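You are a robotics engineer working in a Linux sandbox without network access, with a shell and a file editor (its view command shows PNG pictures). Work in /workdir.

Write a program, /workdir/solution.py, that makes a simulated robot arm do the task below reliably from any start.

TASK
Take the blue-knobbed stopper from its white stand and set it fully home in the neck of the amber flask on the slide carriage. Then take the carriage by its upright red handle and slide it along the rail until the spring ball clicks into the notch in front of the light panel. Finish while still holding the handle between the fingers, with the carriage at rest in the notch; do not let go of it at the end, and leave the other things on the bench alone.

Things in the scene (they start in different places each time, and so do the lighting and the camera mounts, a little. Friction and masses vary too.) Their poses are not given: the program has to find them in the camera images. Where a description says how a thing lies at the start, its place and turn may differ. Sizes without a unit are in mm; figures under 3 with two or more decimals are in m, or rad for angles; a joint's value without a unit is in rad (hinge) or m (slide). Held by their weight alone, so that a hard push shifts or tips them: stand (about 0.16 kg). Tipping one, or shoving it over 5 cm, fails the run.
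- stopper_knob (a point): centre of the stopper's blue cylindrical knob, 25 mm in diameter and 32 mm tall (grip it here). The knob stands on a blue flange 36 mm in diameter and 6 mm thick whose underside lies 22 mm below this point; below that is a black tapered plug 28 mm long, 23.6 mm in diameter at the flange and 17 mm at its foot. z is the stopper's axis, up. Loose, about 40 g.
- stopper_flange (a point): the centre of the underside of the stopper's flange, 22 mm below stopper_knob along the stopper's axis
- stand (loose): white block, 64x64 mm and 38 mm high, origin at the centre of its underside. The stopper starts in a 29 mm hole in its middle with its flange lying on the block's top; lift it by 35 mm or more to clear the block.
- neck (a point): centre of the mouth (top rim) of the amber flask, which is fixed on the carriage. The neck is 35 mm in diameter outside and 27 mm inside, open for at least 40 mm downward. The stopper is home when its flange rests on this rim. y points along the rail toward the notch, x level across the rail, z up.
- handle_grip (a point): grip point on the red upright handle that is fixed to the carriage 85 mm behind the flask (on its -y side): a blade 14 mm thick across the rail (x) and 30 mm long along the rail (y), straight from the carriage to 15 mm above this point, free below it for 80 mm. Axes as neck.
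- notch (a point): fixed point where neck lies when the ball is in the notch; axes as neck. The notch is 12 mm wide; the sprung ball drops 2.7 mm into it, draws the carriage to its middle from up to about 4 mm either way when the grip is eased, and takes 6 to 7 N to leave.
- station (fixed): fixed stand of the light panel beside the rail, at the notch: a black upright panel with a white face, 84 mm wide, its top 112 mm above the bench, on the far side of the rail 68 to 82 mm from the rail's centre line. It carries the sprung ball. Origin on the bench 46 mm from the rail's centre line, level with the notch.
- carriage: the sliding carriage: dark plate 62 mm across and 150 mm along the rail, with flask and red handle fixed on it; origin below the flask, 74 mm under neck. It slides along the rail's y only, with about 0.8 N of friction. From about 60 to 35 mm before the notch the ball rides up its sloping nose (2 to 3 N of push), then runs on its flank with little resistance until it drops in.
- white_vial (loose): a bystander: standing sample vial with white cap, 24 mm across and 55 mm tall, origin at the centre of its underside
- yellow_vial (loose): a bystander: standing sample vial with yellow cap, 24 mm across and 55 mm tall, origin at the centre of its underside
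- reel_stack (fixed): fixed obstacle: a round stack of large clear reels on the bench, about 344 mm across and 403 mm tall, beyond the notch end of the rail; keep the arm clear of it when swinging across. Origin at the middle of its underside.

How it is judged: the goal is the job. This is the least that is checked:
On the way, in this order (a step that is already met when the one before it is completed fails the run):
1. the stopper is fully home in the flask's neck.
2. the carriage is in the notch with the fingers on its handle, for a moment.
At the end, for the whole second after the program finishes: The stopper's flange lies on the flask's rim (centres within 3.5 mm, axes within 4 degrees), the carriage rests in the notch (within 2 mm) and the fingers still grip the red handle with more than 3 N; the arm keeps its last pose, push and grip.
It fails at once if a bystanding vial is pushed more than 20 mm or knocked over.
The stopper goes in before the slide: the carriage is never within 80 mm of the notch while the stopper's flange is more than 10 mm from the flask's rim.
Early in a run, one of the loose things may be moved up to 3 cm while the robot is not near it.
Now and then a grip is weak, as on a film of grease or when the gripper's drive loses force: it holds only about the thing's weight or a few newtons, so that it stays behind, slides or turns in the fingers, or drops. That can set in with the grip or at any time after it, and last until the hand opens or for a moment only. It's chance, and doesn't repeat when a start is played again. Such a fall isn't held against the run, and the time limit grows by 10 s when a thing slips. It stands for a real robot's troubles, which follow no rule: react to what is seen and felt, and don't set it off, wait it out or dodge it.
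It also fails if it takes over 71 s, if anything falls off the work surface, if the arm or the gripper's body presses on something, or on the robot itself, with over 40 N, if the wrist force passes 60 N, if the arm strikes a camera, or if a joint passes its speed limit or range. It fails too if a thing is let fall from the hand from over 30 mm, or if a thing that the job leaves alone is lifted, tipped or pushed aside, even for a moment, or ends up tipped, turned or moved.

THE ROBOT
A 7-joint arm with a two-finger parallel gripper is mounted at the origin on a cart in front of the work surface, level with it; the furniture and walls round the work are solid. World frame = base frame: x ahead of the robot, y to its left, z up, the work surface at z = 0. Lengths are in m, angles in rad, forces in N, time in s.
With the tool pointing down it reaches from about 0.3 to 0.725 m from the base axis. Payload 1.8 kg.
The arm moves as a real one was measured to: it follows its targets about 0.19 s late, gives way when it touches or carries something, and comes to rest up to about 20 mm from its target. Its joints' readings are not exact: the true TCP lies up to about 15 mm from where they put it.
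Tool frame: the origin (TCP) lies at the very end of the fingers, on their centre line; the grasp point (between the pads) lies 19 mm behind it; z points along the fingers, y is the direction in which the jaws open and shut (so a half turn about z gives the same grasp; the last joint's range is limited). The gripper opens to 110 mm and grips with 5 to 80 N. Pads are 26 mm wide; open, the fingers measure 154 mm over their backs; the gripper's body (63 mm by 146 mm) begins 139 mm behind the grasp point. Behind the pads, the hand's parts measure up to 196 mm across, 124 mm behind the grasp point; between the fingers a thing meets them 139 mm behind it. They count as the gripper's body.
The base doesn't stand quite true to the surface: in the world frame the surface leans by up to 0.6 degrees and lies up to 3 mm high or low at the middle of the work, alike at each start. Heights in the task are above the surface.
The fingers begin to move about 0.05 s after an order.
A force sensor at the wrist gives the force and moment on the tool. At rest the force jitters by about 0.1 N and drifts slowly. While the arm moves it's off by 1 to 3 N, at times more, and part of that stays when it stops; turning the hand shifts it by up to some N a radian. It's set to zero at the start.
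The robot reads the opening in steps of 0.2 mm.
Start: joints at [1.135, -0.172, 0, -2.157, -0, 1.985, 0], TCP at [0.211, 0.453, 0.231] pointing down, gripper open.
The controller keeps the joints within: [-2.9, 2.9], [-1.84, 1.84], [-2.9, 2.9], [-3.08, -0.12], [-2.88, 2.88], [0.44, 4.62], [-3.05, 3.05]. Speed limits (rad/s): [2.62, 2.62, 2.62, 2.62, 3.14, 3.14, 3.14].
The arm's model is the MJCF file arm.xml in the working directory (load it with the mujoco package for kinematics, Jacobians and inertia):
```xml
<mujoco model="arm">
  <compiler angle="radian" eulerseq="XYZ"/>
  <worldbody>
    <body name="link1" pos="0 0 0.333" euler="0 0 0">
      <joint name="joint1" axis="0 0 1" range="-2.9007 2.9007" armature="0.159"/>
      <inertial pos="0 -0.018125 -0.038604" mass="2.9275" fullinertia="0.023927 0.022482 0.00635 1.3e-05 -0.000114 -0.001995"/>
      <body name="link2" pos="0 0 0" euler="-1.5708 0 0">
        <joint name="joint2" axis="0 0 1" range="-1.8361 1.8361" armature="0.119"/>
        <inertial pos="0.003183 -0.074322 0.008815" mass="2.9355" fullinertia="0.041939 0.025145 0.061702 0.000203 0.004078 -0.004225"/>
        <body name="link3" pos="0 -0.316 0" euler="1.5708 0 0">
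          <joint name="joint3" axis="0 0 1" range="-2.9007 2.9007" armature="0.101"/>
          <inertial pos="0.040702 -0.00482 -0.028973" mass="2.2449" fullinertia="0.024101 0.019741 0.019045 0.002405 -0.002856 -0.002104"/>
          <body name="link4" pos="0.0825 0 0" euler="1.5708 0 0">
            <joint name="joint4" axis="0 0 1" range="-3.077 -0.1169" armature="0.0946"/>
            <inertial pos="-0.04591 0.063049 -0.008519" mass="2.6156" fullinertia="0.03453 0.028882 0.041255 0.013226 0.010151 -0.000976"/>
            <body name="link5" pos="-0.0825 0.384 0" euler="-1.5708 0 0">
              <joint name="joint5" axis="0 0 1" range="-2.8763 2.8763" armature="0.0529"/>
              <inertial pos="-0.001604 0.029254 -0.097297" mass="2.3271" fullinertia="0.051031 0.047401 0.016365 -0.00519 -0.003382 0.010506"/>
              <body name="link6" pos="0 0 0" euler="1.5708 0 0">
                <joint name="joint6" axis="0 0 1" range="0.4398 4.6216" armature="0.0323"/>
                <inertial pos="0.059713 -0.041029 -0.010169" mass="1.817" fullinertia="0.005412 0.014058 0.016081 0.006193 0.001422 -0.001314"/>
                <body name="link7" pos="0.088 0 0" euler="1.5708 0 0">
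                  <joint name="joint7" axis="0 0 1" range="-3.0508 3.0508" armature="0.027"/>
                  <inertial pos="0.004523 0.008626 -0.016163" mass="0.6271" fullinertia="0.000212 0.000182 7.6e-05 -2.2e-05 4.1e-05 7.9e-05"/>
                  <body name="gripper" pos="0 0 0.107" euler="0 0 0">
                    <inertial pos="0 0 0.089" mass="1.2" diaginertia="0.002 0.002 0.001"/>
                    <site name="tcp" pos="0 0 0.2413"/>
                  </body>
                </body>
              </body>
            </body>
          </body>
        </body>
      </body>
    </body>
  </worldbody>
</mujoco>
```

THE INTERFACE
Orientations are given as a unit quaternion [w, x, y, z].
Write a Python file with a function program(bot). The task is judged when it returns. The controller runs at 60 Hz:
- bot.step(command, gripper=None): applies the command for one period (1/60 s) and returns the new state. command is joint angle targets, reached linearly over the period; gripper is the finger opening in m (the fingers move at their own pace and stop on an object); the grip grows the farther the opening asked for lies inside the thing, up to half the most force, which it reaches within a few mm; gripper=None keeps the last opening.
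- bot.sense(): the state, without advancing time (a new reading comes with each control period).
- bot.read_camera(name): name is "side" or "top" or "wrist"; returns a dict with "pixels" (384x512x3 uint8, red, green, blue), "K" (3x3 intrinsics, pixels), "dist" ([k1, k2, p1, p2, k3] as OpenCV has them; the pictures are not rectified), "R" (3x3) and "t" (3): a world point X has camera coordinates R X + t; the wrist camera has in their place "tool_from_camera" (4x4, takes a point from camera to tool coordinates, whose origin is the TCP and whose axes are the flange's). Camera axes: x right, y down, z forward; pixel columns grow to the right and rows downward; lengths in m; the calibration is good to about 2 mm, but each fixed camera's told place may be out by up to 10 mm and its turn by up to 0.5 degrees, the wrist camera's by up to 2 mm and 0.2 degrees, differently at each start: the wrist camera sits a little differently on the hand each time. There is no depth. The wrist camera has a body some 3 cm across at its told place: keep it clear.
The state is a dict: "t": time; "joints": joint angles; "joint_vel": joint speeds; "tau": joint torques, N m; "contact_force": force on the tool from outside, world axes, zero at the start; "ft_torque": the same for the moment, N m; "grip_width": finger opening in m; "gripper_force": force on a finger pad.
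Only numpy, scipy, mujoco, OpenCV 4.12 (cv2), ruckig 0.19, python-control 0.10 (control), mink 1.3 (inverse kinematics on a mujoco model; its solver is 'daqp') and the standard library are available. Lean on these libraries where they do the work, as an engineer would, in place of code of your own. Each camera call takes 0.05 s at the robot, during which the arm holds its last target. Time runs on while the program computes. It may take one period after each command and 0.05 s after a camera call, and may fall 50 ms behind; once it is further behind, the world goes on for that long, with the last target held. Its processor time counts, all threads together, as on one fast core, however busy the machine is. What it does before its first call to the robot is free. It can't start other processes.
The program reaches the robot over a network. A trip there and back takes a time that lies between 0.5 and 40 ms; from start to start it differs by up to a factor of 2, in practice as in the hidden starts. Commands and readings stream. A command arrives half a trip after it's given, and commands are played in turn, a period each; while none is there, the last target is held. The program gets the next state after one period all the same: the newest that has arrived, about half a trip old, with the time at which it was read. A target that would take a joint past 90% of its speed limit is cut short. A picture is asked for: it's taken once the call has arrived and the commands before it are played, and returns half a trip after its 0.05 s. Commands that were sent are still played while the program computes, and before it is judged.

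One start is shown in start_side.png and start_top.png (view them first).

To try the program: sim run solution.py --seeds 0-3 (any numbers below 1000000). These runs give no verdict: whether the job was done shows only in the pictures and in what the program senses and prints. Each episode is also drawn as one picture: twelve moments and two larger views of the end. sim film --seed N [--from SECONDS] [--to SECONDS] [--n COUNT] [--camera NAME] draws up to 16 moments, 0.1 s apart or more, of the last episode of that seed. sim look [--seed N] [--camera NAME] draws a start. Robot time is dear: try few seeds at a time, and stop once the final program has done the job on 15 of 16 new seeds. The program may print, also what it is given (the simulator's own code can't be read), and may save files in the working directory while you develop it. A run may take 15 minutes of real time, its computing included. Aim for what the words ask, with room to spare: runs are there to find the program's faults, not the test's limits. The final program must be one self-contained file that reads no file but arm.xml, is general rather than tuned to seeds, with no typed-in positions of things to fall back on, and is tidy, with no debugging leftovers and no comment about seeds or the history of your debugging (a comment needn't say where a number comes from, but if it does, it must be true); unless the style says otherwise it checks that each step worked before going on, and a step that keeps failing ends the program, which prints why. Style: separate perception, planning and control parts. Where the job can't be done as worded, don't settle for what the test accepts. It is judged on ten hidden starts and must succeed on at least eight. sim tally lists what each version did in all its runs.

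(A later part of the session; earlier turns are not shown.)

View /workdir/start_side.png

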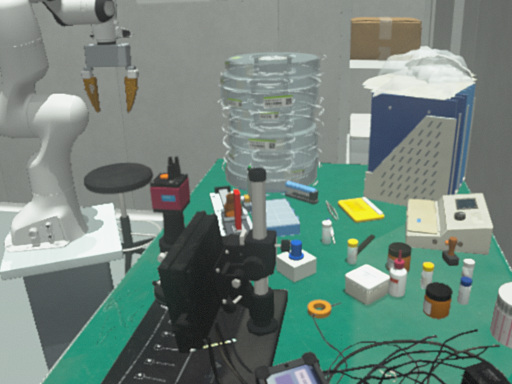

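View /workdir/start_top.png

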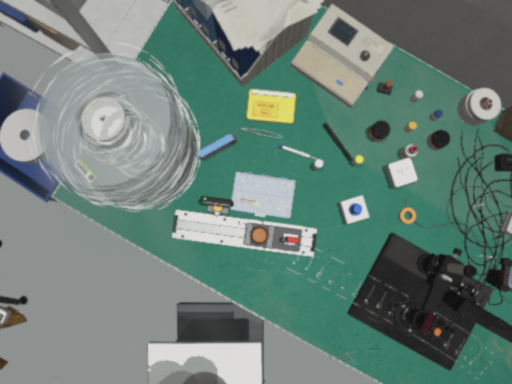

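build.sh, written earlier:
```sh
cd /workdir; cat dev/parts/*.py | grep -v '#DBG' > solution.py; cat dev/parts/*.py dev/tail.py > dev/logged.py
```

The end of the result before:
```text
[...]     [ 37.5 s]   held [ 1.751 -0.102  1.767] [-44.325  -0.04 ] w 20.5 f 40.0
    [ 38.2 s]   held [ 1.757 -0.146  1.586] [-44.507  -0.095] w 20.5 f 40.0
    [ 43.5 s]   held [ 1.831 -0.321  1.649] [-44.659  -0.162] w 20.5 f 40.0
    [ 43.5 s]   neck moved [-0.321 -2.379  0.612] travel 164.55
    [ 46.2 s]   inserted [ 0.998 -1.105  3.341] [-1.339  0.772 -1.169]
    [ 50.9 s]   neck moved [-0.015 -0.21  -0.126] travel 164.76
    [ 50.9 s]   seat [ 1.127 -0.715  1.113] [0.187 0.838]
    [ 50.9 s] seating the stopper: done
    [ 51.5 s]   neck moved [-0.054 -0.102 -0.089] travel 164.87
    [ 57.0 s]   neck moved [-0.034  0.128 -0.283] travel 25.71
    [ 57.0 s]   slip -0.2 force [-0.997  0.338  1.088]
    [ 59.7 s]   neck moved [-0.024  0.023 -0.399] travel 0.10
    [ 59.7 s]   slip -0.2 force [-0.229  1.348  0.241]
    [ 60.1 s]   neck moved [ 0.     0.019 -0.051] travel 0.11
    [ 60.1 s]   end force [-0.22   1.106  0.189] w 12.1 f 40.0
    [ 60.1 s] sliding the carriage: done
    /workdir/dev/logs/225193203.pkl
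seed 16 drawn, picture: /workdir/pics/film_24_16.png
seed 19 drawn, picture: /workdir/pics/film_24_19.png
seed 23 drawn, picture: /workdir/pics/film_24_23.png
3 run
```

```bash
cd /workdir; python - <<'E'
import pickle,glob,numpy as np
log,pics=pickle.load(open('dev/logs/225107596.pkl','rb'))
for l in log:
    if 8.7<l[2]['t']<9.9 and round(l[2]['t']*60)%3==0: print(round(l[2]['t'],2),round(l[1]*1e3,1),round(l[2]['grip_width']*1e3,1),round(l[2]['gripper_force'],1),l[2]['contact_force'].round(1))
for f in sorted(glob.glob('dev/logs/*.pkl')):
    log,_=pickle.load(open(f,'rb'));w=np.array([l[2]['grip_width']*1e3 for l in log if l[2]['gripper_force']>20]);print(f[-13:],np.unique(w.round(0),return_counts=True))
E
python dev/t_f.py dev/logs/225107596.pkl 12
```

View /workdir/dev/m.png

```text
8.71 34.4 44.3 0.0 [-0.2  0.1 -0.4]
8.74 33.1 40.4 0.0 [-0.1  0.3 -0.3]
8.76 32.4 39.0 0.0 [-0.   0.1 -0.3]
8.79 31.1 36.8 0.0 [ 0.1  0.3 -0.3]
8.81 30.4 35.9 0.0 [ 0.1  0.1 -0.4]
8.84 29.1 34.2 0.0 [-0.2  0.3 -0.4]
8.86 28.5 33.5 0.0 [ 0.1  0.1 -0.2]
8.89 27.1 32.0 0.0 [-0.   0.5 -0.3]
8.91 26.5 31.5 0.0 [-0.1  0.5 -0.6]
8.94 25.2 30.0 0.0 [-0.1  0.3 -0.4]
8.96 24.5 29.5 0.0 [-0.1  0.4 -0.3]
8.99 23.2 28.0 0.1 [ 0.2  0.4 -0.4]
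9.01 22.5 27.5 0.0 [-0.2  0.2 -0.5]
9.04 21.2 26.2 0.1 [-0.1  0.2 -0.4]
9.06 20.6 25.4 0.0 [ 0.   0.3 -0. ]
9.09 19.3 24.2 1.4 [-0.3  0.4 -0.5]
9.11 18.6 23.4 4.1 [-0.4  0.2 -0.1]
9.14 17.3 22.3 18.2 [ 0.   0.2 -0.4]
9.16 16.6 21.8 35.2 [ 0.3  0.2 -0.1]
9.19 15.3 21.8 40.0 [-0.   0.3 -0. ]
9.21 14.7 21.8 40.0 [-0.   0.4 -0.1]
9.24 14.0 21.8 40.0 [-0.2  0.3 -0.2]
9.26 14.0 21.8 40.0 [-0.   0.5 -0.4]
9.29 14.0 20.5 33.1 [-0.2  0.4 -0.4]
9.31 14.0 21.0 24.8 [-0.1  0.5 -0.5]
9.34 14.0 21.4 20.4 [-0.2  0.3 -0.6]
9.36 14.0 21.4 19.7 [-0.1  0.2 -0.5]
9.39 14.0 21.6 19.2 [-0.1  0.2 -0.5]
9.41 14.0 21.6 19.2 [-0.1  0.2 -0.6]
9.44 14.0 21.6 19.1 [-0.1  0.2 -0.5]
9.46 14.0 21.6 19.1 [-0.2  0.3 -0.5]
9.49 14.0 21.6 19.1 [ 0.   0.5 -0.5]
9.51 14.0 21.6 19.1 [-0.1  0.3 -0.5]
9.54 14.0 21.6 19.1 [ 0.   0.2 -0.5]
9.56 14.0 21.6 19.1 [-0.1  0.3 -0.6]
9.59 14.0 21.6 19.1 [-0.1  0.2 -0.4]
9.61 14.0 21.6 19.1 [-0.2  0.4 -0.4]
9.64 17.3 21.6 19.1 [-0.2  0.3 -0.5]
9.66 18.9 21.6 19.1 [-0.2  0.3 -0.6]
9.69 22.2 21.6 19.1 [-0.1  0.3 -0.5]
9.71 23.8 21.6 19.1 [-0.2  0.4 -0.5]
9.74 27.1 20.5 32.7 [-0.1  0.3 -0.6]
9.76 28.7 20.7 28.1 [-0.3  0.3 -0.5]
9.79 32.0 22.1 11.6 [-0.4  0.4 -0.4]
9.81 33.6 23.2 5.0 [-0.4  0.4 -0.4]
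9.84 36.9 25.6 0.0 [-0.2  0.3 -0.4]
9.86 38.5 27.1 0.0 [-0.3  0.3 -0.1]
9.89 41.8 30.0 0.0 [-0.2  0.5 -0.2]
222551974.pkl (array([12., 13., 30.]), array([612,   2, 523]))
222881116.pkl (array([12., 13., 22.]), array([366,   1, 392]))
222882951.pkl (array([12., 13., 22.]), array([400,   1, 372]))
222883507.pkl (array([12., 13., 22.]), array([356,   1, 383]))
222991592.pkl (array([12., 13., 22.]), array([378,   1, 401]))
222991649.pkl (array([12., 13., 22.]), array([401,   1, 405]))
222994534.pkl (array([12., 13., 22.]), array([396,   1, 390]))
222998470.pkl (array([12., 13., 22.]), array([388,   1, 416]))
223014578.pkl (array([], dtype=float64), array([], dtype=int64))
223063726.pkl (array([12., 13., 22.]), array([382,   1, 397]))
223071347.pkl (array([12., 13., 22.]), array([387,   1, 381]))
223072794.pkl (array([12., 13., 21., 22.]), array([372,   1, 398,   7]))
224316197.pkl (array([12., 13., 22.]), array([362,   1, 199]))
224321268.pkl (array([22.]), array([171]))
224418131.pkl (array([12., 13., 21., 22.]), array([387,   1, 554, 661]))
224683532.pkl (array([12., 13., 20., 21., 22.]), array([373,   1, 501,   2, 168]))
224706943.pkl (array([22.]), array([174]))
225107596.pkl (array([20., 21., 22.]), array([160,   8,   8]))
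225193203.pkl (array([12., 13., 20., 21., 22.]), array([396,   1, 528,   3, 606]))
225205269.pkl (array([12., 13., 21., 22., 64.]), array([385,   1, 555, 174, 419]))
[ 0.482 -0.226  0.04 ] (array([ 0.48 , -0.221,  0.047]), array([-0.051,  0.757, -0.652]), np.float64(130.69082111752667), np.float64(0.510927526901298))
```

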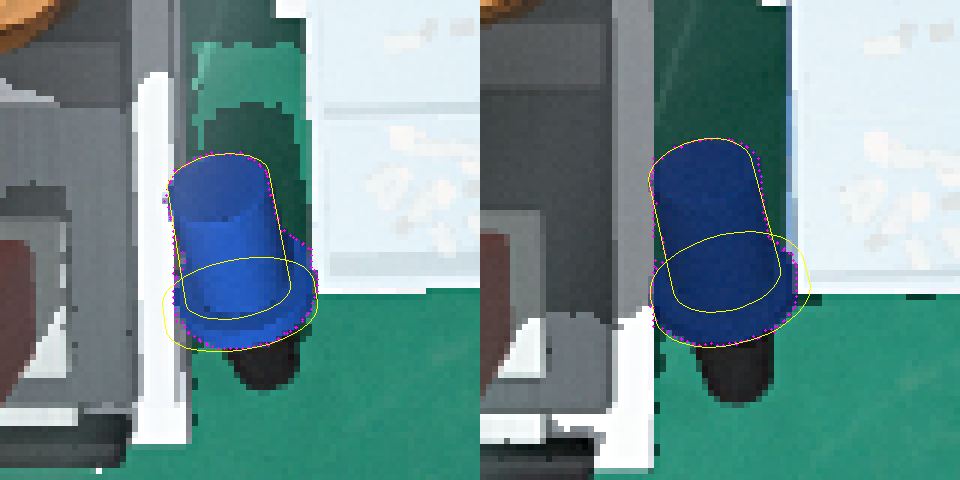

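```bash
cd /workdir; python - <<'E'
import sys;sys.path.insert(0,'/workdir/dev');from ed import sub
p='/workdir/dev/parts/1_perception.py';s=open(p).read()
a=s.index("    upright = fit_stopper(");b=s.index("class BenchMap")
s=s[:a]+'''    upright, upright_misfit = fit_stopper(outlines, pose_of(knob), (0.02, 0.02, 0.05), (0.02, 0.02))

    def best_of(azimuths, tilts):
        guesses = [pose_of(upright[:3, 3], turn(UP * azimuth) @ turn([0, tilt, 0]))
                   for azimuth, tilt in itertools.product(azimuths, tilts)]
        return min((fit_stopper(outlines, guess, (0.015,) * 3, (0.5, 0.5)) for guess in guesses), key=lambda r: r[1])

    # Tilts above and below the level look much alike, so each is tried once the azimuth is known.
    axis = best_of(np.arange(6) * np.pi / 3, [np.pi / 2])[0][:3, 2]
    tilted, misfit = best_of([np.arctan2(axis[1], axis[0])], np.radians([15, 50, 95, 135]))
    if upright_misfit < misfit + 0.05:
        return upright if upright_misfit < GOOD_FIT else None
    return locate_stopper(views, tilted, (0.01,) * 3, (0.2, 0.2))


'''+s[b:]
open(p,'w').write(s)
sub('4_arm.py',("SQUEEZE = 0.011 ","SQUEEZE = 0.013 "),("-0.006 < self","-0.009 < self"),("width - self.SQUEEZE, touching=True, speed=0.04)","width - self.SQUEEZE, touching=True, speed=0.045)"),("width + 0.012)","width + 0.010)"))
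E
sh dev/build.sh; for a in "224321268.pkl 8" "224418131.pkl 8 14" "224316197.pkl 8" "224683532.pkl 8" "224706943.pkl 8" "225193203.pkl 8" "225205269.pkl 8" "225107596.pkl 5 12"; do python dev/t_f.py dev/logs/$a; done
```

View /workdir/dev/m.png

```text
[ 0.479 -0.228  0.04 ] (array([ 0.476, -0.226,  0.049]), array([-0.291,  0.059,  0.955]), np.float64(17.281235602932988), np.float64(0.31448543359976505))
[ 0.597 -0.173  0.04 ] (array([ 0.594, -0.17 ,  0.048]), array([ 0.92 , -0.391,  0.002]), np.float64(89.88288338001267), np.float64(0.40367786634041797))
[ 0.354 -0.329  0.04 ] (array([ 0.35 , -0.333,  0.013]), array([-0.995,  0.036, -0.092]), np.float64(95.28978839985669), np.float64(0.4973606241258916))
[ 0.418 -0.183  0.04 ] (array([ 0.421, -0.17 ,  0.119]), array([0.002, 0.005, 1.   ]), np.float64(0.30357004004556026), np.float64(0.16916525163930618))
[ 0.507 -0.255  0.04 ] (array([ 0.504, -0.252,  0.039]), array([-0.468,  0.568,  0.677]), np.float64(47.367231278961235), np.float64(0.2397282586357849))
[ 0.492 -0.147  0.04 ] (array([ 0.496, -0.146,  0.017]), array([ 0.313,  0.933, -0.179]), np.float64(100.30541552755213), np.float64(0.46626145502163147))
[ 0.474 -0.153  0.04 ] (array([ 0.476, -0.151,  0.012]), array([ 0.651,  0.73 , -0.207]), np.float64(101.93163280672015), np.float64(0.2566121596950405))
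[ 0.481 -0.317  0.04 ] (array([ 0.482, -0.326,  0.014]), array([-0.365, -0.922, -0.126]), np.float64(97.22154728825802), np.float64(0.5730654876810589))
[ 0.534 -0.39   0.04 ] (array([ 0.535, -0.39 ,  0.059]), array([-0.002,  0.002,  1.   ]), np.float64(0.1587765318232677), np.float64(0.15248283254250994))
[ 0.482 -0.226  0.04 ] (array([ 0.48 , -0.221,  0.044]), array([0.007, 0.849, 0.528]), np.float64(58.15135711306009), np.float64(0.1878571108784625))
```

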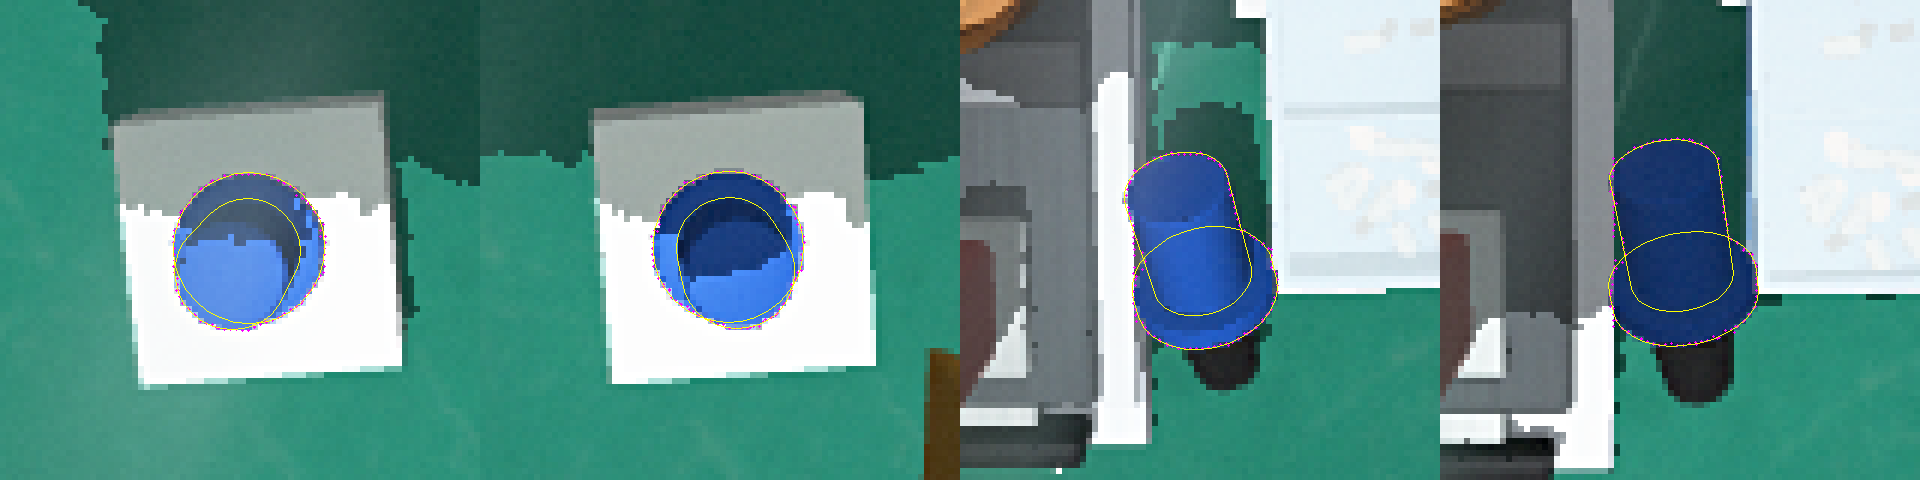

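```bash
cd /workdir; python - <<'E'
import sys;sys.path.insert(0,'/workdir/dev');from ed import sub
sub('2_planning.py',('''    def grasp_from_above(self, stopper, views, blocked):
        """The grasp with the barest mat under its fingertips; kinds in `blocked` come last."""''','''    def best_grasp(self, stopper, grasps, views, blocked):
        """Of these near-upright grasps, the one with the barest mat under its fingertips.

        Kinds of grasp listed in `blocked` come last.
        """'''),
('''        tilt = tilt_of(stopper)
        if tilt > RESTING_TILT + 0.5:
            raise Failure("the stopper stands on its head, where its knob can't be gripped")
        grasps = [knob_grasp(tilt)] + ([end_grasp(tilt)] if abs(tilt - np.pi / 2) < 0.4 else [])
''',''))
sub('5_task.py',('''        if tilt_of(self.stopper) < 0.1:
''','''        tilt = tilt_of(self.stopper)
        if tilt > RESTING_TILT + 0.5:
            raise Failure("the stopper stands on its head, where its knob can't be gripped")
        if tilt < 0.1:
'''),('''        if tilt_of(self.stopper) <= MOST_LEAN:
            grasp = planner.grasp_from_above(self.stopper, self.search_views, self.blocked_grasps)
        elif tilt_of(self.stopper) > RESTING_TILT + 0.15 or not planner.can_lean(self.stopper):
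            first_grasp = planner.grasp_from_above(self.stopper, self.search_views, self.blocked_grasps)
''','''
        def best_of(*grasps):
            return planner.best_grasp(self.stopper, grasps, self.search_views, self.blocked_grasps)

        if tilt < MOST_LEAN + 0.4:
            grasp = best_of(knob_grasp(min(tilt, MOST_LEAN)))
        elif tilt > RESTING_TILT + 0.15 or not planner.can_lean(self.stopper):
            first_grasp = best_of(knob_grasp(tilt), end_grasp(tilt))
'''))
sub('../tail.py',("r = bot.step(c, g); log.append((np.array(c), g, r)); return r","r = bot.step(c, g); log.append((np.array(c), g, r))\n            return FAKE(r) if 'FAKE' in globals() else r"))
E
cat > dev/weak.py <<'E'

_D = {'knob': 0, 'handle': 0, 'on': None}
def INJECT(s, g):
    on = _D['on']
    if on:
        if g > 0.03: _D['on'] = None; return g
        _D['zero'] = _D['zero'] + 1 if s['gripper_force'] < 0.03 else 0
        if on == 'handle':
            if _D['zero'] > 10: return g
            _D['g'] += float(np.clip((s['gripper_force'] - 1.3) * 6e-6, -2e-5, 1e-4))
        return _D['g']
    if s['gripper_force'] > 39 and g < 0.02:
        kind = 'knob' if s['grip_width'] > 0.017 else 'handle'
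        _D[kind] += 1
        if _D[kind] == (8 if kind == 'knob' else 60):
            _D.update(on=kind, g=0.027 if kind == 'knob' else 0.0125, zero=0); print('INJECT weak', kind, s['t'])
    return g
def FAKE(r):
    if _D['on'] == 'knob': return dict(r, gripper_force=40.0, grip_width=0.022)
    if _D['on'] == 'handle' and r['grip_width'] > 0.008: return dict(r, gripper_force=40.0)
    return r
E
sh dev/build.sh; cat dev/logged.py dev/weak.py > dev/weakened.py; sim run dev/weakened.py --seeds 15,25 | grep -v " cal "
```

```text
seed 15: ran (42.88 s, 0.78 s of it while the program computed)
  peaks (forces smoothed over 0.04 s; joint_speed as a share of its limit): {'wrist_N': 6.3, 'joint_speed': 0.49}
  printed:
    [  0.0 s] finding the things: done
    [  4.8 s] surveying the slide: done
    [  6.6 s]   stopper [ 539.568 -396.84    61.501] change [-0.662 -2.565  1.399] [-0.016  0.018  0.   ]
    INJECT weak knob 8.9
    [  9.1 s]   held [ 0.351 -2.726 -8.619] [0.556 0.014] w 22.0 f 40.0
    [  9.7 s]   held [ 0.671 -2.588  6.439] [0.722 0.065] w 22.0 f 40.0
    [ 11.0 s] seating the stopper: the grip on the stopper was poor
    [ 15.0 s]   found [ 536.912 -396.608   61.277] axis [-0.007 -0.004  1.   ] tilt 0.5
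    [ 15.0 s]   seat [ 140.243 -233.918  -58.24 ] [-0.592 -0.509]
    [ 17.3 s]   stopper [ 536.815 -396.101   62.39 ] change [-0.096  0.507  1.113] [-0.033 -0.003  0.   ]
    [ 19.7 s]   held [ 0.169 -2.64  -7.974] [ 0.751 -0.051] w 21.4 f 40.0
    [ 20.4 s]   held [-0.121 -2.807 -7.067] [ 0.356 -0.01 ] w 21.4 f 40.0
    [ 23.4 s]   held [-0.212 -2.872 -7.346] [ 0.677 -0.148] w 21.4 f 40.0
    [ 23.4 s]   neck moved [0.163 0.392 0.004] travel 139.09
    [ 26.3 s]   inserted [ 1.065 -1.115  4.135] [-0.758  0.306  0.078]
    [ 29.3 s]   neck moved [-0.181 -0.2   -0.452] travel 139.29
    [ 29.3 s]   seat [ 1.148 -0.928  1.618] [0.256 0.262]
    [ 29.3 s] seating the stopper: done
    [ 29.9 s]   neck moved [-0.049 -0.029  0.072] travel 139.23
    INJECT weak handle 32.6417
    [ 34.8 s]   neck moved [ -4.    -23.003   0.152] travel 45.39
    [ 34.8 s]   slip 23.5 force [-0.424  0.081  0.253]
    [ 34.8 s] sliding the carriage: the handle slipped in the fingers
    [ 35.4 s]   neck moved [ 0.02  -0.008  0.001] travel 45.30
    [ 38.4 s]   neck moved [0.169 0.016 0.273] travel 25.16
    [ 38.4 s]   slip 0.1 force [-0.741 -0.143  1.125]
    [ 41.0 s]   neck moved [ 0.013  0.041 -0.094] travel -0.17
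    [ 41.0 s]   slip 0.0 force [-0.098  0.703  0.241]
    [ 41.4 s]   neck moved [ 0.016 -0.007 -0.062] travel -0.16
    [ 41.4 s]   end force [-0.104  0.42   0.44 ] w 12.1 f 40.0
    [ 41.4 s] sliding the carriage: done
    /workdir/dev/logs/225454393.pkl
seed 25: ran (52.28 s, 0.83 s of it while the program computed)
  peaks (forces smoothed over 0.04 s; joint_speed as a share of its limit): {'wrist_N': 6.04, 'joint_speed': 0.47}
  printed:
    [  0.0 s] finding the things: done
    [  4.8 s] surveying the slide: done
    [  6.6 s]   stopper [ 504.895 -400.208   60.511] change [-0.341 -2.101 -0.423] [-0.024  0.008  0.   ]
    [  9.8 s] seating the stopper: the grip on the stopper was poor
    [ 13.8 s]   found [ 502.778 -400.101   61.169] axis [-0.004  0.002  1.   ] tilt 0.3
    [ 13.8 s]   seat [  83.728 -178.519  -59.17 ] [-0.369 -0.078]
    [ 15.9 s]   stopper [ 502.829 -399.792   61.21 ] change [0.051 0.309 0.041] [-0.031 -0.056  0.   ]
    INJECT weak knob 18.1583
    [ 18.4 s]   held [-0.086 -2.097 -8.672] [0.574 0.06 ] w 22.0 f 40.0
    [ 19.1 s]   held [-0.143 -1.789  7.654] [ 0.396 -0.103] w 22.0 f 40.0
    [ 20.4 s] seating the stopper: the grip on the stopper was poor
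    [ 24.5 s]   found [ 501.183 -399.754   62.32 ] axis [0.001 0.007 1.   ] tilt 0.4
    [ 24.5 s]   seat [  81.993 -178.475  -58.022] [-0.088  0.211]
    [ 26.4 s]   stopper [ 501.197 -399.605   62.17 ] change [ 0.014  0.15  -0.15 ] [-0.097 -0.117  0.001]
    [ 28.8 s]   held [ 0.025 -2.229 -8.341] [0.766 0.037] w 19.6 f 40.0
    [ 29.5 s]   held [-0.172 -2.449 -8.051] [0.767 0.059] w 19.6 f 40.0
    [ 32.2 s]   held [-0.25  -2.077 -8.855] [ 1.289 -0.02 ] w 19.6 f 40.0
    [ 32.2 s]   neck moved [0.371 0.348 0.059] travel 158.46
    [ 35.1 s]   inserted [ 1.704 -0.966  4.505] [-0.47   0.086  0.004]
    [ 38.1 s]   neck moved [-0.319 -0.336 -0.183] travel 158.84
    [ 38.1 s]   seat [ 1.253 -0.677  1.572] [0.197 0.988]
    [ 38.1 s] seating the stopper: done
    [ 38.8 s]   neck moved [-0.11  -0.057  0.037] travel 158.91
    INJECT weak handle 41.475
    [ 44.0 s]   neck moved [ -2.12  -22.458   0.098] travel 45.53
    [ 44.0 s]   slip 22.8 force [ 0.176 -0.142  0.31 ]
    [ 44.0 s] sliding the carriage: the handle slipped in the fingers
    [ 44.6 s]   neck moved [ 0.148 -0.107 -0.183] travel 45.64
    [ 47.6 s]   neck moved [ 0.156 -0.059  0.263] travel 27.18
    [ 47.6 s]   slip -0.4 force [-1.596 -0.285  1.522]
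    [ 50.4 s]   neck moved [ 0.029 -0.059 -0.176] travel -0.21
    [ 50.4 s]   slip -0.3 force [-0.037  1.012  0.121]
    [ 50.8 s]   neck moved [0.015 0.003 0.025] travel -0.21
    [ 50.8 s]   end force [-0.265  0.61   0.123] w 12.1 f 40.0
    [ 50.8 s] sliding the carriage: done
    /workdir/dev/logs/225477442.pkl
seed 15 drawn, picture: /workdir/pics/film_26_15.png
seed 25 drawn, picture: /workdir/pics/film_26_25.png
2 run
```

```bash
cd /workdir; python - <<'E'
import sys;sys.path.insert(0,'/workdir/dev');from ed import sub
sub('3_control.py',('''    def step(self''','''    def relax(self):
        """Take the joints' present angles as the reference, so that the arm stops pressing."""
        self.reference, self.velocity = self.joints, np.zeros(7)
        self.history.extend([self.reference] * self.DELAY_TICKS)

    def step(self'''))
p='/workdir/dev/parts/4_arm.py';s=open(p).read()
a=s.index("    def yield_to_contact");b=s.index("    def set_fingers")
s=s[:a]+'''    def stop_pressing(self):
        self.servo.relax()
        self.hold(0.2, touching=True)

'''+s[b:]
open(p,'w').write(s.replace("yield_to_contact","stop_pressing"))
sub('4_arm.py',("        return View(picture, self.bot.sense(), self.kinematics)",'''        if camera == "wrist":
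            picture = {**picture, "tool_from_camera": shifted(np.asarray(picture["tool_from_camera"]), self.mount_correction)}
        return View(picture, self.bot.sense(), self.kinematics)

    def centre_wrist_camera(self):
        self.mount_correction[1] -= jaw_centre(self.look(), self.state["grip_width"])'''),
('''        self.opening = self.state["grip_width"]
''','''        self.opening = self.state["grip_width"]
        self.mount_correction = np.zeros(3)
'''))
sub('1_perception.py',('''GOOD_FIT = 0.8''','''def jaw_centre(view, opening):
    """Where, along the tool's y, the middle of the open fingertips seems to be; 0 if unclear."""
    finger_colour = cv2.inRange(view.hsv, (12, 50, 0), (27, 255, 255)) > 0
    shifts = np.linspace(-0.008, 0.008, 33)
    edges = []
    for side in (-1, 1):
        samples = box(np.linspace(-0.005, 0.005, 7), side * (opening / 2 + shifts), (0.0,))
        columns, rows = np.rint(view.pixels_of(place(view.tool_pose(), samples))).astype(int).T
        share = finger_colour[rows, columns].mean()
        if not 0.1 < share < 0.9:
            return 0.0
        edges.append(side * (0.5 - share) * np.ptp(shifts))
    return np.mean(edges)


GOOD_FIT = 0.8'''))
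sub('5_task.py',("        arm.yield_to_contact()\n        arm.hold(0.1, touching=True)\n","        arm.stop_pressing()\n"),
("    def run(self):\n","    def run(self):\n        self.arm.centre_wrist_camera()\n        self.say(f\"  mount {self.arm.mount_correction*1e3}\") #DBG\n"),("> 0.003 or failing()","> 0.0045 or failing()"),
('''        if self.measure_held(view) == np.inf:
            raise Setback("the stopper's pose in the hand can't be made out")
        self.update_slide(view)
''','''        if self.measure_held(view) == np.inf and not arm.holds(self.grasp.width):
            raise Setback("the stopper is slipping, and its pose in the hand can't be made out")
        self.slide = relocate_slide(view, self.slide) or self.slide
'''))
sub('../tail.py',("    Servo.step = step\n","    Servo.step = step\n    _fit = fit; mis = []\n    def f2(*a, **k):\n        r = _fit(*a, **k); mis.append(round(float(max(r[1])), 2)); return r\n    globals()['fit'] = f2\n"),("    print(name)","    print(name, 'misfits', mis[:16])"))
E
sh dev/build.sh; python - <<'E'
import pickle
exec(open('solution.py').read())
log,pics=pickle.load(open('dev/logs/225477442.pkl','rb'));k=Kinematics();R=[]
for i in range(100):
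    p=dict(pics[1][1]);p['pixels']=cv2.imread(f'dev/wr/{i}.png')[:,:,::-1].copy();R.append(jaw_centre(View(p,pics[1][2],k),.1105)*1e3)
R=np.round(R,2);print(R[2:13],R[[15,16,19,23,25,49,56]],R.min(),R.max(),(R==0).sum())
E
cat solution.py | awk 'length>120' | wc -l; wc -l solution.py
```

```text
[-0.48 -0.83 -0.9  -0.31 -0.28 -1.35 -1.49 -0.03 -1.94  0.07 -1.11] [-2.67 -1.04 -1.87 -0.55 -2.25 -0.52 -0.38] -2.67 0.97 1
3
1317 solution.py
```

```bash
cd /workdir; sed -n 1,560p solution.py
```

```bash
cd /workdir; sed -n 561,965p solution.py
```

```bash
cd /workdir; sed -n 966,1400p solution.py
```

```text
"""Set the stopper in the flask, then slide the carriage into its notch.

Parts: geometry and the arm's model, perception, planning, control, and the task sequence.
Units are m, rad, N and s. Poses are 4x4 matrices in the base frame unless named otherwise.
"""
import itertools
from collections import deque
from dataclasses import dataclass

import cv2
import mink
import mujoco
import numpy as np
import ruckig
from scipy.interpolate import make_interp_spline
from scipy.optimize import least_squares
from scipy.spatial.transform import Rotation

cv2.setNumThreads(1)

DT = 1 / 60
UP = np.array([0.0, 0.0, 1.0])
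REACH = 0.76


class Failure(Exception):
    """The job can't go on; the message says why."""


class Setback(Exception):
    """A step went wrong in a way that trying again may mend."""


# ======================================================================================
# Geometry and the arm's model
# ======================================================================================

def pose_of(position=(0, 0, 0), rotation=None):
    pose = np.eye(4)
    pose[:3, 3] = position
    if rotation is not None:
        pose[:3, :3] = rotation
    return pose


def turn(rotation_vector):
    return cv2.Rodrigues(np.asarray(rotation_vector, float))[0]


def place(pose, points):
    return np.asarray(points, float) @ pose[:3, :3].T + pose[:3, 3]


def shifted(pose, offset):
    return pose_of(pose[:3, 3] + offset, pose[:3, :3])


def unit(vector):
    return vector / np.linalg.norm(vector)


def angle_between(a, b):
    return float(np.arccos(np.clip(unit(a) @ unit(b), -1, 1)))


def turn_between(start, goal):
    return Rotation.from_matrix(goal[:3, :3] @ start[:3, :3].T).as_rotvec()


class Kinematics:
    """The arm's rigid-body model, and the estimated errors of its joint readings."""

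    def __init__(self):
        self.model = mujoco.MjModel.from_xml_path("arm.xml")
        self.data = mujoco.MjData(self.model)
        self.reading_offsets = np.zeros(7)
        self.configuration = mink.Configuration(self.model)
        self.tool_task = mink.FrameTask("tcp", "site", position_cost=1.0, orientation_cost=0.5)
        self.elbow_task = mink.PostureTask(self.model, cost=[0, 0, 0.01, 0, 0, 0, 0])
        self.limits = [mink.ConfigurationLimit(self.model, min_distance_from_limits=0.08)]

    def tool_pose(self, joints):
        self.data.qpos[:] = joints
        mujoco.mj_kinematics(self.model, self.data)
        return pose_of(self.data.site_xpos[0], self.data.site_xmat[0].reshape(3, 3))

    def solve(self, pose, joints, iterations=2):
        """Joint angles near `joints` that put the tool at `pose`, leaving joint 3 as it is."""
        self.configuration.update(joints)
        self.elbow_task.set_target(joints)
        self.tool_task.set_target(mink.SE3.from_matrix(pose))
        for _ in range(iterations):
            change = mink.solve_ik(self.configuration, [self.tool_task, self.elbow_task], 1.0,
                                   "daqp", damping=1e-6, limits=self.limits)
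            self.configuration.integrate_inplace(change, 1.0)
        return self.configuration.q.copy()

    def reach(self, pose, joints):
        """Joint angles for a pose that may be turned far from the present one, or None."""
        azimuth = np.arctan2(pose[1, 3], pose[0, 3])
        wrist = (azimuth - np.arctan2(pose[1, 0], pose[0, 0]) + np.pi) % (2 * np.pi) - np.pi
        start = np.array([azimuth, 0.0, joints[2], -2.1, 0.0, 2.1, np.clip(wrist, -2.7, 2.7)])
        solution = self.solve(pose, start, iterations=15)
        low, high = self.model.jnt_range.T
        within_limits = np.all((solution > low + 0.25) & (solution < high - 0.25))
        wrist_bent = solution[5] < np.pi - 0.3
        exact = np.abs(self.tool_pose(solution) - pose).max() < 1e-3
        return solution if exact and within_limits and wrist_bent else None

    def dynamics(self, joints, velocity, acceleration):
        """The flange's Jacobian, the torque that an acceleration takes, and the joints' load."""
        self.data.qpos[:], self.data.qvel[:] = joints, velocity
        mujoco.mj_forward(self.model, self.data)
        flange, inertial = np.zeros((6, 7)), np.zeros(7)
        mujoco.mj_jacBody(self.model, self.data, flange[:3], flange[3:], self.model.body("gripper").id)
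        mujoco.mj_mulM(self.model, self.data, inertial, acceleration)
        return flange, inertial, self.data.qfrc_bias.copy()


# ======================================================================================
# Perception: coloured blobs give first guesses, solid shapes fitted to outlines give poses
# ======================================================================================

def ring(radius, z, clip_y=np.inf):
    angles = np.linspace(0, 2 * np.pi, 32, endpoint=False)
    return np.c_[radius * np.cos(angles), np.clip(radius * np.sin(angles), -clip_y, clip_y), np.full(32, z)]


def cylinder(radius, bottom, top):
    return np.r_[ring(radius, bottom), ring(radius, top)]


def box(xs, ys, zs):
    return np.stack(np.meshgrid(xs, ys, zs, indexing="ij"), axis=-1).reshape(-1, 3)


@dataclass(frozen=True, eq=False)
class Shape:
    """A thing of one colour, as a union of convex parts given by their corner points."""
    hues: tuple             # OpenCV's 0..180 scale; a negative start wraps round
    saturation: int         # the least, low enough for a hazy lens
    chroma: int             # the least spread between the red, green and blue values
    parts: tuple
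    thickness: int = 1      # in wrist pictures, pixels; thinner strips of its colour are something else


# Sizes that the task doesn't give, and those of the shapes (whose edges are bevelled), were
# measured in wrist-camera pictures.
KNOB_WIDTH = 0.025
KNOB_OVER_FLANGE = 0.022    # from the flange's underside to the knob's centre
PLUG_LENGTH = 0.028
STOPPER_LENGTH = 0.066
KNOB_ON_STAND = 0.038 + KNOB_OVER_FLANGE
NECK_HEIGHT = 0.097
HANDLE_WIDTH = 0.014
HANDLE_GRIP = np.array([0.0, -0.085, 0.030])        # from the neck
HANDLE_TOP = 0.045
HOLDER_CENTRE = np.array([0.059, 0.0, -0.061])     # of the ball holder's top, from the notch

STOPPER = Shape((102, 122), 70, 28,                 # origin: the knob's centre
                (cylinder(0.0123, -0.016, 0.015), cylinder(0.0177, -0.022, -0.016)), thickness=9)
PLUG = np.r_[ring(0.0118, -0.022), ring(0.0085, -0.050)]
FLASK = Shape((6, 30), 40, 11,                      # origin: the neck; clamps hide part of the base
              (np.r_[ring(0.024, -0.058, 0.0207), cylinder(0.024, -0.048, -0.0306), ring(0.0173, -0.014)],
               cylinder(0.0173, -0.014, 0.0)))
HANDLE = Shape((-10, 6), 45, 13,                    # origin: the neck
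               (box((-0.0065, 0.0065), (-0.0995, -0.071), (-0.054, 0.0443)),))
HOLDER = Shape((16, 33), 45, 14,                    # origin: the notch
               (box((-0.008, 0.008), (-0.0115, 0.0115), (-0.014, 0.0)) + HOLDER_CENTRE,))


def hand_parts(opening):
    """Generous convex hulls of the fingers and the gripper's body, in the tool frame."""
    inner = opening / 2
    finger = np.r_[box((-0.013, 0.013), (inner, inner + 0.004), (0.0,)),
                   box((-0.017, 0.017), (inner, inner + 0.032), (-0.100,)),
                   box((-0.030, 0.030), (inner, inner + 0.050), (-0.160,))]
    return finger, finger * (1, -1, 1), box((-0.032, 0.032), (-0.080, 0.080), (-0.174, -0.190))


def disc(diameter):
    return cv2.getStructuringElement(cv2.MORPH_ELLIPSE, (diameter, diameter))


def row_edges(pixels, patch, hidden):
    """Where the image's rows cross the patch's edge, refined by how the colours mix there."""
    v, u = np.nonzero((patch[:, 1:] != patch[:, :-1]) & (hidden[:, 1:] + hidden[:, :-1] == 0))
    left, a, b, right = (pixels[v, u + step].astype(float) for step in (-1, 0, 1, 2))
    contrast = left - right
    left_share = ((a + b - 2 * right) * contrast).sum(1) / ((contrast ** 2).sum(1) + 1)
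    return np.c_[u - 0.5 + np.clip(left_share, 0, 2), v]


class View:
    """One picture, with the means to go between its pixels and the world."""

    def __init__(self, picture, state, kinematics):
        self.pixels = picture["pixels"]
        self.hsv = cv2.cvtColor(self.pixels, cv2.COLOR_RGB2HSV)
        red, green, blue = cv2.split(self.pixels)
        self.chroma = self.hsv[..., 2] - cv2.min(cv2.min(red, green), blue)
        self.K, self.dist = np.asarray(picture["K"]), np.asarray(picture["dist"])
        self.kinematics, self.readings = kinematics, np.array(state["joints"])
        self.mount = picture.get("tool_from_camera")
        self.hidden = np.zeros(self.hsv.shape[:2], np.uint8)
        if self.mount is None:
            self.fixed_pose = np.linalg.inv(pose_of(picture["t"], picture["R"]))
        else:
            self.hidden = self.silhouette(hand_parts(state["grip_width"]), self.tool_pose(), margin=3)
        self.hidden[[0, -1], :] = self.hidden[:, [0, -1]] = 1

    def tool_pose(self, offsets=None):
        offsets = self.kinematics.reading_offsets if offsets is None else offsets
        return self.kinematics.tool_pose(self.readings + offsets)

    def camera_pose(self, offsets=None):
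        return self.fixed_pose if self.mount is None else self.tool_pose(offsets) @ self.mount

    def rays(self, pixels):
        """Pixels as (x/z, y/z) in the camera's frame."""
        return cv2.undistortPoints(np.asarray(pixels, float).reshape(-1, 1, 2), self.K, self.dist)[:, 0]

    def pixels_of(self, points):
        in_camera = place(np.linalg.inv(self.camera_pose()), points)
        return cv2.projectPoints(in_camera, np.zeros(3), np.zeros(3), self.K, self.dist)[0][:, 0]

    def at_height(self, pixels, height):
        """The points of a level plane that show at these pixels."""
        camera = self.camera_pose()
        rays = self.rays(pixels)
        directions = np.c_[rays, np.ones(len(rays))] @ camera[:3, :3].T
        return camera[:3, 3] + directions * (height - camera[2, 3]) / directions[:, 2:]

    def silhouette(self, parts, pose, margin=0):
        mask = np.zeros_like(self.hidden)
        for part in parts:
            corners = np.rint(self.pixels_of(place(pose, part))).astype(np.int32)
            cv2.fillConvexPoly(mask, cv2.convexHull(corners), 1)
        return cv2.dilate(mask, np.ones((2 * margin + 1,) * 2, np.uint8))

    def colour_mask(self, shape):
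        first, last = shape.hues
        mask = cv2.inRange(self.hsv, (max(first, 0), shape.saturation, 0), (last, 255, 255))
        if first < 0:
            mask |= cv2.inRange(self.hsv, (180 + first, shape.saturation, 0), (180, 255, 255))
        mask = ((mask > 0) & (self.chroma >= shape.chroma) & (self.hidden == 0)).astype(np.uint8)
        if self.mount is not None and shape.thickness > 1:
            mask &= cv2.dilate(cv2.erode(mask, disc(shape.thickness)), disc(shape.thickness + 8))
        return mask

    def mat_mask(self):
        return cv2.medianBlur(cv2.inRange(self.hsv, (68, 60, 20), (94, 255, 255)), 5) > 0

    def shows_mat(self, points):
        """For each point, whether the green mat shows where it would be in the picture."""
        pixels = np.rint(self.pixels_of(points)).astype(int)
        inside = np.all((pixels >= 0) & (pixels < self.hidden.shape[::-1]), axis=1)
        columns, rows = (pixels * inside[:, None]).T
        return inside & self.mat_mask()[rows, columns]

    def blobs(self, shape, height):
        """The patches of the shape's colour, as if they lay level at this height."""
        found = []
        for contour in cv2.findContours(self.colour_mask(shape), cv2.RETR_EXTERNAL, cv2.CHAIN_APPROX_NONE)[0]:
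            if len(contour) >= 10:
                border = self.at_height(contour[:, 0], height)[:, :2]
                centre, sides, _ = cv2.minAreaRect((1000 * border).astype(np.float32))
                found.append(Blob(np.r_[np.array(centre) / 1000, height], min(sides) / 1000, max(sides) / 1000))
        return found

    def trace(self, shape, pose, behind=()):
        """The outline of the shape's patch near where `pose` puts it, or None if too little shows.

        Edges against the hand, or against the shapes in `behind`, are not its own and are left out.
        """
        hidden = self.hidden
        for other in behind:
            hidden = hidden | cv2.dilate(cv2.erode(self.colour_mask(other), disc(3)), disc(7))
        mask = self.colour_mask(shape) & (hidden == 0)
        count, labels = cv2.connectedComponents(mask, connectivity=4)
        overlap = np.bincount(labels[self.silhouette(shape.parts, pose, margin=15) > 0], minlength=count)
        overlap[0] = 0
        if overlap.max() < 40:
            return None
        patch = (labels == overlap.argmax()).astype(np.uint8)
        cv2.drawContours(patch, cv2.findContours(patch, cv2.RETR_EXTERNAL, cv2.CHAIN_APPROX_NONE)[0], -1, 1, -1)
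        pixels = np.r_[row_edges(self.pixels, patch, hidden),
                       row_edges(self.pixels.swapaxes(0, 1), patch.T, hidden.T)[:, ::-1]]
        return Outline(self, shape, self.rays(pixels)) if len(pixels) >= 25 else None


@dataclass
class Blob:
    centre: np.ndarray
    width: float
    length: float


@dataclass
class Outline:
    view: View
    shape: Shape
    rays: np.ndarray

    def misfit(self, pose, offsets=None):
        """How far, in pixels, each outline point lies outside the shape's silhouette."""
        return self.outside(self.shape.parts, pose, offsets)

    def outside(self, parts, pose, offsets=None):
        in_camera = np.linalg.solve(self.view.camera_pose(offsets), pose)
        distances = []
        for part in parts:
            points = place(in_camera, part)
            points = points[:, :2] / points[:, 2:]
            hull = points[cv2.convexHull(points.astype(np.float32), returnPoints=False)[:, 0]]
            edges = np.diff(hull, axis=0, append=hull[:1])
            normals = edges[:, ::-1] * (1, -1) / (np.hypot(*edges.T)[:, None] + 1e-12)
            distances.append((self.rays @ normals.T - (normals * hull).sum(1)).max(1))
        return np.min(distances, axis=0) * self.view.K[0, 0]


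def jaw_centre(view, opening):
    """Where, along the tool's y, the middle of the open fingertips seems to be; 0 if unclear."""
    finger_colour = cv2.inRange(view.hsv, (12, 50, 0), (27, 255, 255)) > 0
    shifts = np.linspace(-0.008, 0.008, 33)
    edges = []
    for side in (-1, 1):
        samples = box(np.linspace(-0.005, 0.005, 7), side * (opening / 2 + shifts), (0.0,))
        columns, rows = np.rint(view.pixels_of(place(view.tool_pose(), samples))).astype(int).T
        share = finger_colour[rows, columns].mean()
        if not 0.1 < share < 0.9:
            return 0.0
        edges.append(side * (0.5 - share) * np.ptp(shifts))
    return np.mean(edges)


GOOD_FIT = 0.8      # pixels


def fit(outlines, misfit, prior, spread, start=None):
    """The parameters that best explain the outlines, and each outline's mean misfit.

    `misfit(outline, parameters)` is in pixels; `prior` and `spread` say what is known already.
    Neighbouring points err together, so an outline counts as a few dozen measurements only.
    """
    prior, spread = np.asarray(prior, float), np.asarray(spread, float)

    def softened(parameters):
        return [m / (1 + (m / 0.7) ** 2) ** 0.25 for m in (misfit(o, parameters) for o in outlines)]

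    def residuals(scaled):
        return np.concatenate([m * np.sqrt(30 / len(m)) / 0.35 for m in softened(prior + scaled * spread)] + [scaled])

    scaled = np.zeros(len(prior)) if start is None else (start - prior) / spread
    best = prior + spread * least_squares(residuals, scaled, ftol=1e-3, xtol=1e-4, max_nfev=25).x
    return best, [np.abs(m).mean() for m in softened(best)]


def fit_agreeing(outlines, misfit, prior, spread, start=None):
    """As `fit`, but drops outlines that disagree. Returns the parameters and the shapes still used."""
    outlines = list(outlines)
    while outlines:
        best, misfits = fit(outlines, misfit, prior, spread, start)
        if max(misfits) < GOOD_FIT:
            return best, {o.shape for o in outlines}
        del outlines[np.argmax(misfits)]
    return None, set()


@dataclass
class Slide:
    """The carriage on its rail: the neck's frame, and the way left to the notch."""
    neck: np.ndarray
    travel: float

    @property
    def along(self):
        return self.neck[:3, 1]

    @property
    def notch(self):
        return shifted(self.neck, self.along * self.travel)

    @property
    def bench_height(self):
        return self.neck[2, 3] - NECK_HEIGHT

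    def advanced(self, distance):
        return Slide(shifted(self.neck, self.along * distance), self.travel - distance)

    def frame_of(self, shape):
        return self.notch if shape is HOLDER else self.neck


def spot_slide(view):
    """A first guess from an amber disc, a red blade behind it and a yellow block beside the way."""
    flasks = [b for b in view.blobs(FLASK, NECK_HEIGHT - 0.035) if 0.030 < b.width and b.length < 0.075]
    handles = [b for b in view.blobs(HANDLE, NECK_HEIGHT) if 0.015 < b.length < 0.090]
    holders = [b for b in view.blobs(HOLDER, NECK_HEIGHT + HOLDER_CENTRE[2]) if 0.010 < b.length < 0.040]
    guesses = []
    for flask, handle in itertools.product(flasks, handles):
        ahead = (flask.centre - handle.centre)[:2]
        neck = pose_of([*flask.centre[:2], NECK_HEIGHT], turn(UP * np.arctan2(-ahead[0], ahead[1])))
        for holder in holders:
            across, travel, _ = place(np.linalg.inv(neck), holder.centre)
            doubt = max(abs(np.linalg.norm(ahead) + HANDLE_GRIP[1]) / 0.020, abs(across - HOLDER_CENTRE[0]) / 0.030)
            if doubt < 1 and 0.06 < travel < 0.35:
                guesses.append((doubt, Slide(neck, travel)))
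    return min(guesses, key=lambda guess: guess[0])[1] if guesses else None


def trace_slide(view, slide):
    outlines = (view.trace(FLASK, slide.neck, behind=(STOPPER, HANDLE)),
                view.trace(HANDLE, slide.neck),
                view.trace(HOLDER, slide.notch))
    return [outline for outline in outlines if outline]


def calibrate(outlines, guess, offsets):
    """The slide and the joint readings' offsets, fitted together to several views; or None."""
    def unpack(p):
        return Slide(pose_of(p[:3], turn(p[3:6] * (1, 1, 0)) @ turn(UP * p[5])), p[6])

    yaw = np.arctan2(-guess.along[0], guess.along[1])
    start = np.r_[guess.neck[:3, 3], 0, 0, yaw, guess.travel, offsets]
    prior = np.r_[start[:2], NECK_HEIGHT, start[3:7], np.zeros(7)]
    spread = np.r_[0.02, 0.02, 0.004, 0.006, 0.006, 0.1, 0.03, np.full(7, 0.012)]
    best, shapes = fit_agreeing(outlines, lambda o, p: o.misfit(unpack(p).frame_of(o.shape), p[7:]),
                                prior, spread, start)
    return (unpack(best), best[7:]) if shapes == {FLASK, HANDLE, HOLDER} else None


def relocate_slide(view, slide):
    """The slide from one close view, or None. Only the carriage's travel is much in doubt."""
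    def unpack(p):
        return Slide(slide.neck @ pose_of(p[:3]), slide.travel - p[1] + p[3])

    best, shapes = fit_agreeing(trace_slide(view, slide), lambda o, p: o.misfit(unpack(p).frame_of(o.shape)),
                                np.zeros(4), (0.003, 0.02, 0.001, 0.003))
    return unpack(best) if shapes & {FLASK, HANDLE} else None


def stopper_blobs(view, height):
    """Centres of the blue patches that are about the stopper's size."""
    return [b.centre for b in view.blobs(STOPPER, height) if 0.022 < b.width and b.length < 0.060]


def spot_stopper_on_stand(view):
    """A first guess at the knob's centre: the blue patch with the most white round it."""
    def whiteness(centre):
        outer, inner = (view.silhouette([ring(radius, 0.0)], pose_of(centre)) > 0 for radius in (0.029, 0.022))
        _, saturation, value = view.hsv[outer & ~inner].T
        return np.mean((saturation < 60) & (value > 70))

    centres = [c for c in stopper_blobs(view, KNOB_ON_STAND) if np.hypot(*c[:2]) < REACH]
    best = max(centres, key=whiteness, default=None)
    return best if best is not None and whiteness(best) > 0.4 else None


def spot_stopper_near(view, point, within):
    best = min(stopper_blobs(view, point[2]), key=lambda c: np.linalg.norm(c - point), default=None)
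    return best if best is not None and np.linalg.norm(best - point) < within else None


def fit_stopper(outlines, guess, shift_spread, tilt_spread):
    """The stopper's pose near `guess`, and its misfit. The spreads are along the guess's axes."""
    def unpack(p):
        return guess @ pose_of(p[:3], turn([p[3], p[4], 0]))

    best, misfits = fit(outlines, lambda o, p: o.misfit(unpack(p)), np.zeros(5), (*shift_spread, *tilt_spread))
    return unpack(best), max(misfits)


def without_plug(outline, stopper):
    """Seen from the plug's side, the plug cuts into the blue patch: that edge is left out."""
    to_camera = outline.view.camera_pose()[:3, 3] - stopper[:3, 3]
    own = outline.outside([PLUG], stopper) > 4
    if angle_between(to_camera, stopper[:3, 2]) < 1.45 or own.sum() < 25:
        return outline
    return Outline(outline.view, outline.shape, outline.rays[own])


def locate_stopper(views, guess, shift_spread, tilt_spread):
    """The stopper's pose near `guess`, or None."""
    outlines = [view.trace(STOPPER, guess) for view in views]
    if not all(outlines):
        return None
    pose, misfit = fit_stopper([without_plug(o, guess) for o in outlines], guess, shift_spread, tilt_spread)
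    return pose if misfit < GOOD_FIT else None


def locate_fallen_stopper(views, knob):
    """The stopper's pose whichever way up it is, from views on either side of it; or None."""
    outlines = [view.trace(STOPPER, pose_of(knob)) for view in views]
    if not all(outlines):
        return None
    upright, upright_misfit = fit_stopper(outlines, pose_of(knob), (0.02, 0.02, 0.05), (0.02, 0.02))

    def best_of(azimuths, tilts):
        guesses = [pose_of(upright[:3, 3], turn(UP * azimuth) @ turn([0, tilt, 0]))
                   for azimuth, tilt in itertools.product(azimuths, tilts)]
        return min((fit_stopper(outlines, guess, (0.015,) * 3, (0.5, 0.5)) for guess in guesses), key=lambda r: r[1])

    # Tilts above and below the level look much alike, so each is tried once the azimuth is known.
    axis = best_of(np.arange(6) * np.pi / 3, [np.pi / 2])[0][:3, 2]
    tilted, misfit = best_of([np.arctan2(axis[1], axis[0])], np.radians([15, 50, 95, 135]))
    if upright_misfit < misfit + 0.05:
        return upright if upright_misfit < GOOD_FIT else None
    return locate_stopper(views, tilted, (0.01,) * 3, (0.2, 0.2))


class BenchMap:
    """How much bare mat there is round each place, from the top camera."""

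    CELL = 0.005
    EDGE_MARGIN = 0.05
    BULKY = 0.11        # things of this radius or more, such as the reel stack, are taken to be tall

    def __init__(self, view):
        xs, ys = np.arange(0, 1.1, self.CELL), np.arange(-0.9, 0.7, self.CELL)
        self.corner = np.array([xs[0], ys[0]])
        mat = view.shows_mat(box(xs, ys, (0.0,))).reshape(len(xs), len(ys))
        bench = np.zeros(mat.shape, np.uint8)
        cv2.fillConvexPoly(bench, cv2.convexHull(cv2.findNonZero(mat.astype(np.uint8))), 1)
        inland = self.depth_within(bench) > self.EDGE_MARGIN
        self.to_anything = self.depth_within(mat & inland)
        self.to_tall = self.depth_within(~(inland & (self.depth_within(~mat) > self.BULKY))) - self.BULKY

    def depth_within(self, mask):
        return cv2.distanceTransform(mask.astype(np.uint8), cv2.DIST_L2, 5) * self.CELL

    def room(self, points):
        """Level distances from the points to anything at all, and to tall things."""
        cells = np.rint((points[:, :2] - self.corner) / self.CELL).astype(int)
        rows, columns = cells.clip(0, np.array(self.to_tall.shape) - 1).T
        return self.to_anything[rows, columns], self.to_tall[rows, columns]


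# ======================================================================================
# Planning: where the hand should be, and timed paths between those poses
# ======================================================================================

# The tool in the neck's axes: fingers down, jaws across the rail, camera towards the notch.
HAND_AXES = np.array([[0.0, 1, 0], [1, 0, 0], [0, 0, -1]])
GRASP_DEPTH = 0.019
PAD_HALF_WIDTH = 0.013
TIP_CLEARANCE = 0.008       # between the fingertips and the flange, or the bench
CARRY_GAP = PLUG_LENGTH + 0.020     # between flange and rim while the stopper is carried
SWING_RADIUS = 0.36         # tucked in, the hand passes well inside the reel stack
RESTING_TILT = np.radians(100)      # of the stopper's axis when it lies on its knob and flange
MOST_LEAN = np.radians(52)  # of the hand from the vertical


def hand_at(slide, across=0.0, along=0.0, up=0.0):
    """The tool pointing down, square to the rail, at this offset from the neck."""
    return slide.neck @ pose_of((across, along, up), HAND_AXES)


def swing_via(start, goal):
    """A point that tucks the arm in, if it has to swing far round its base."""
```

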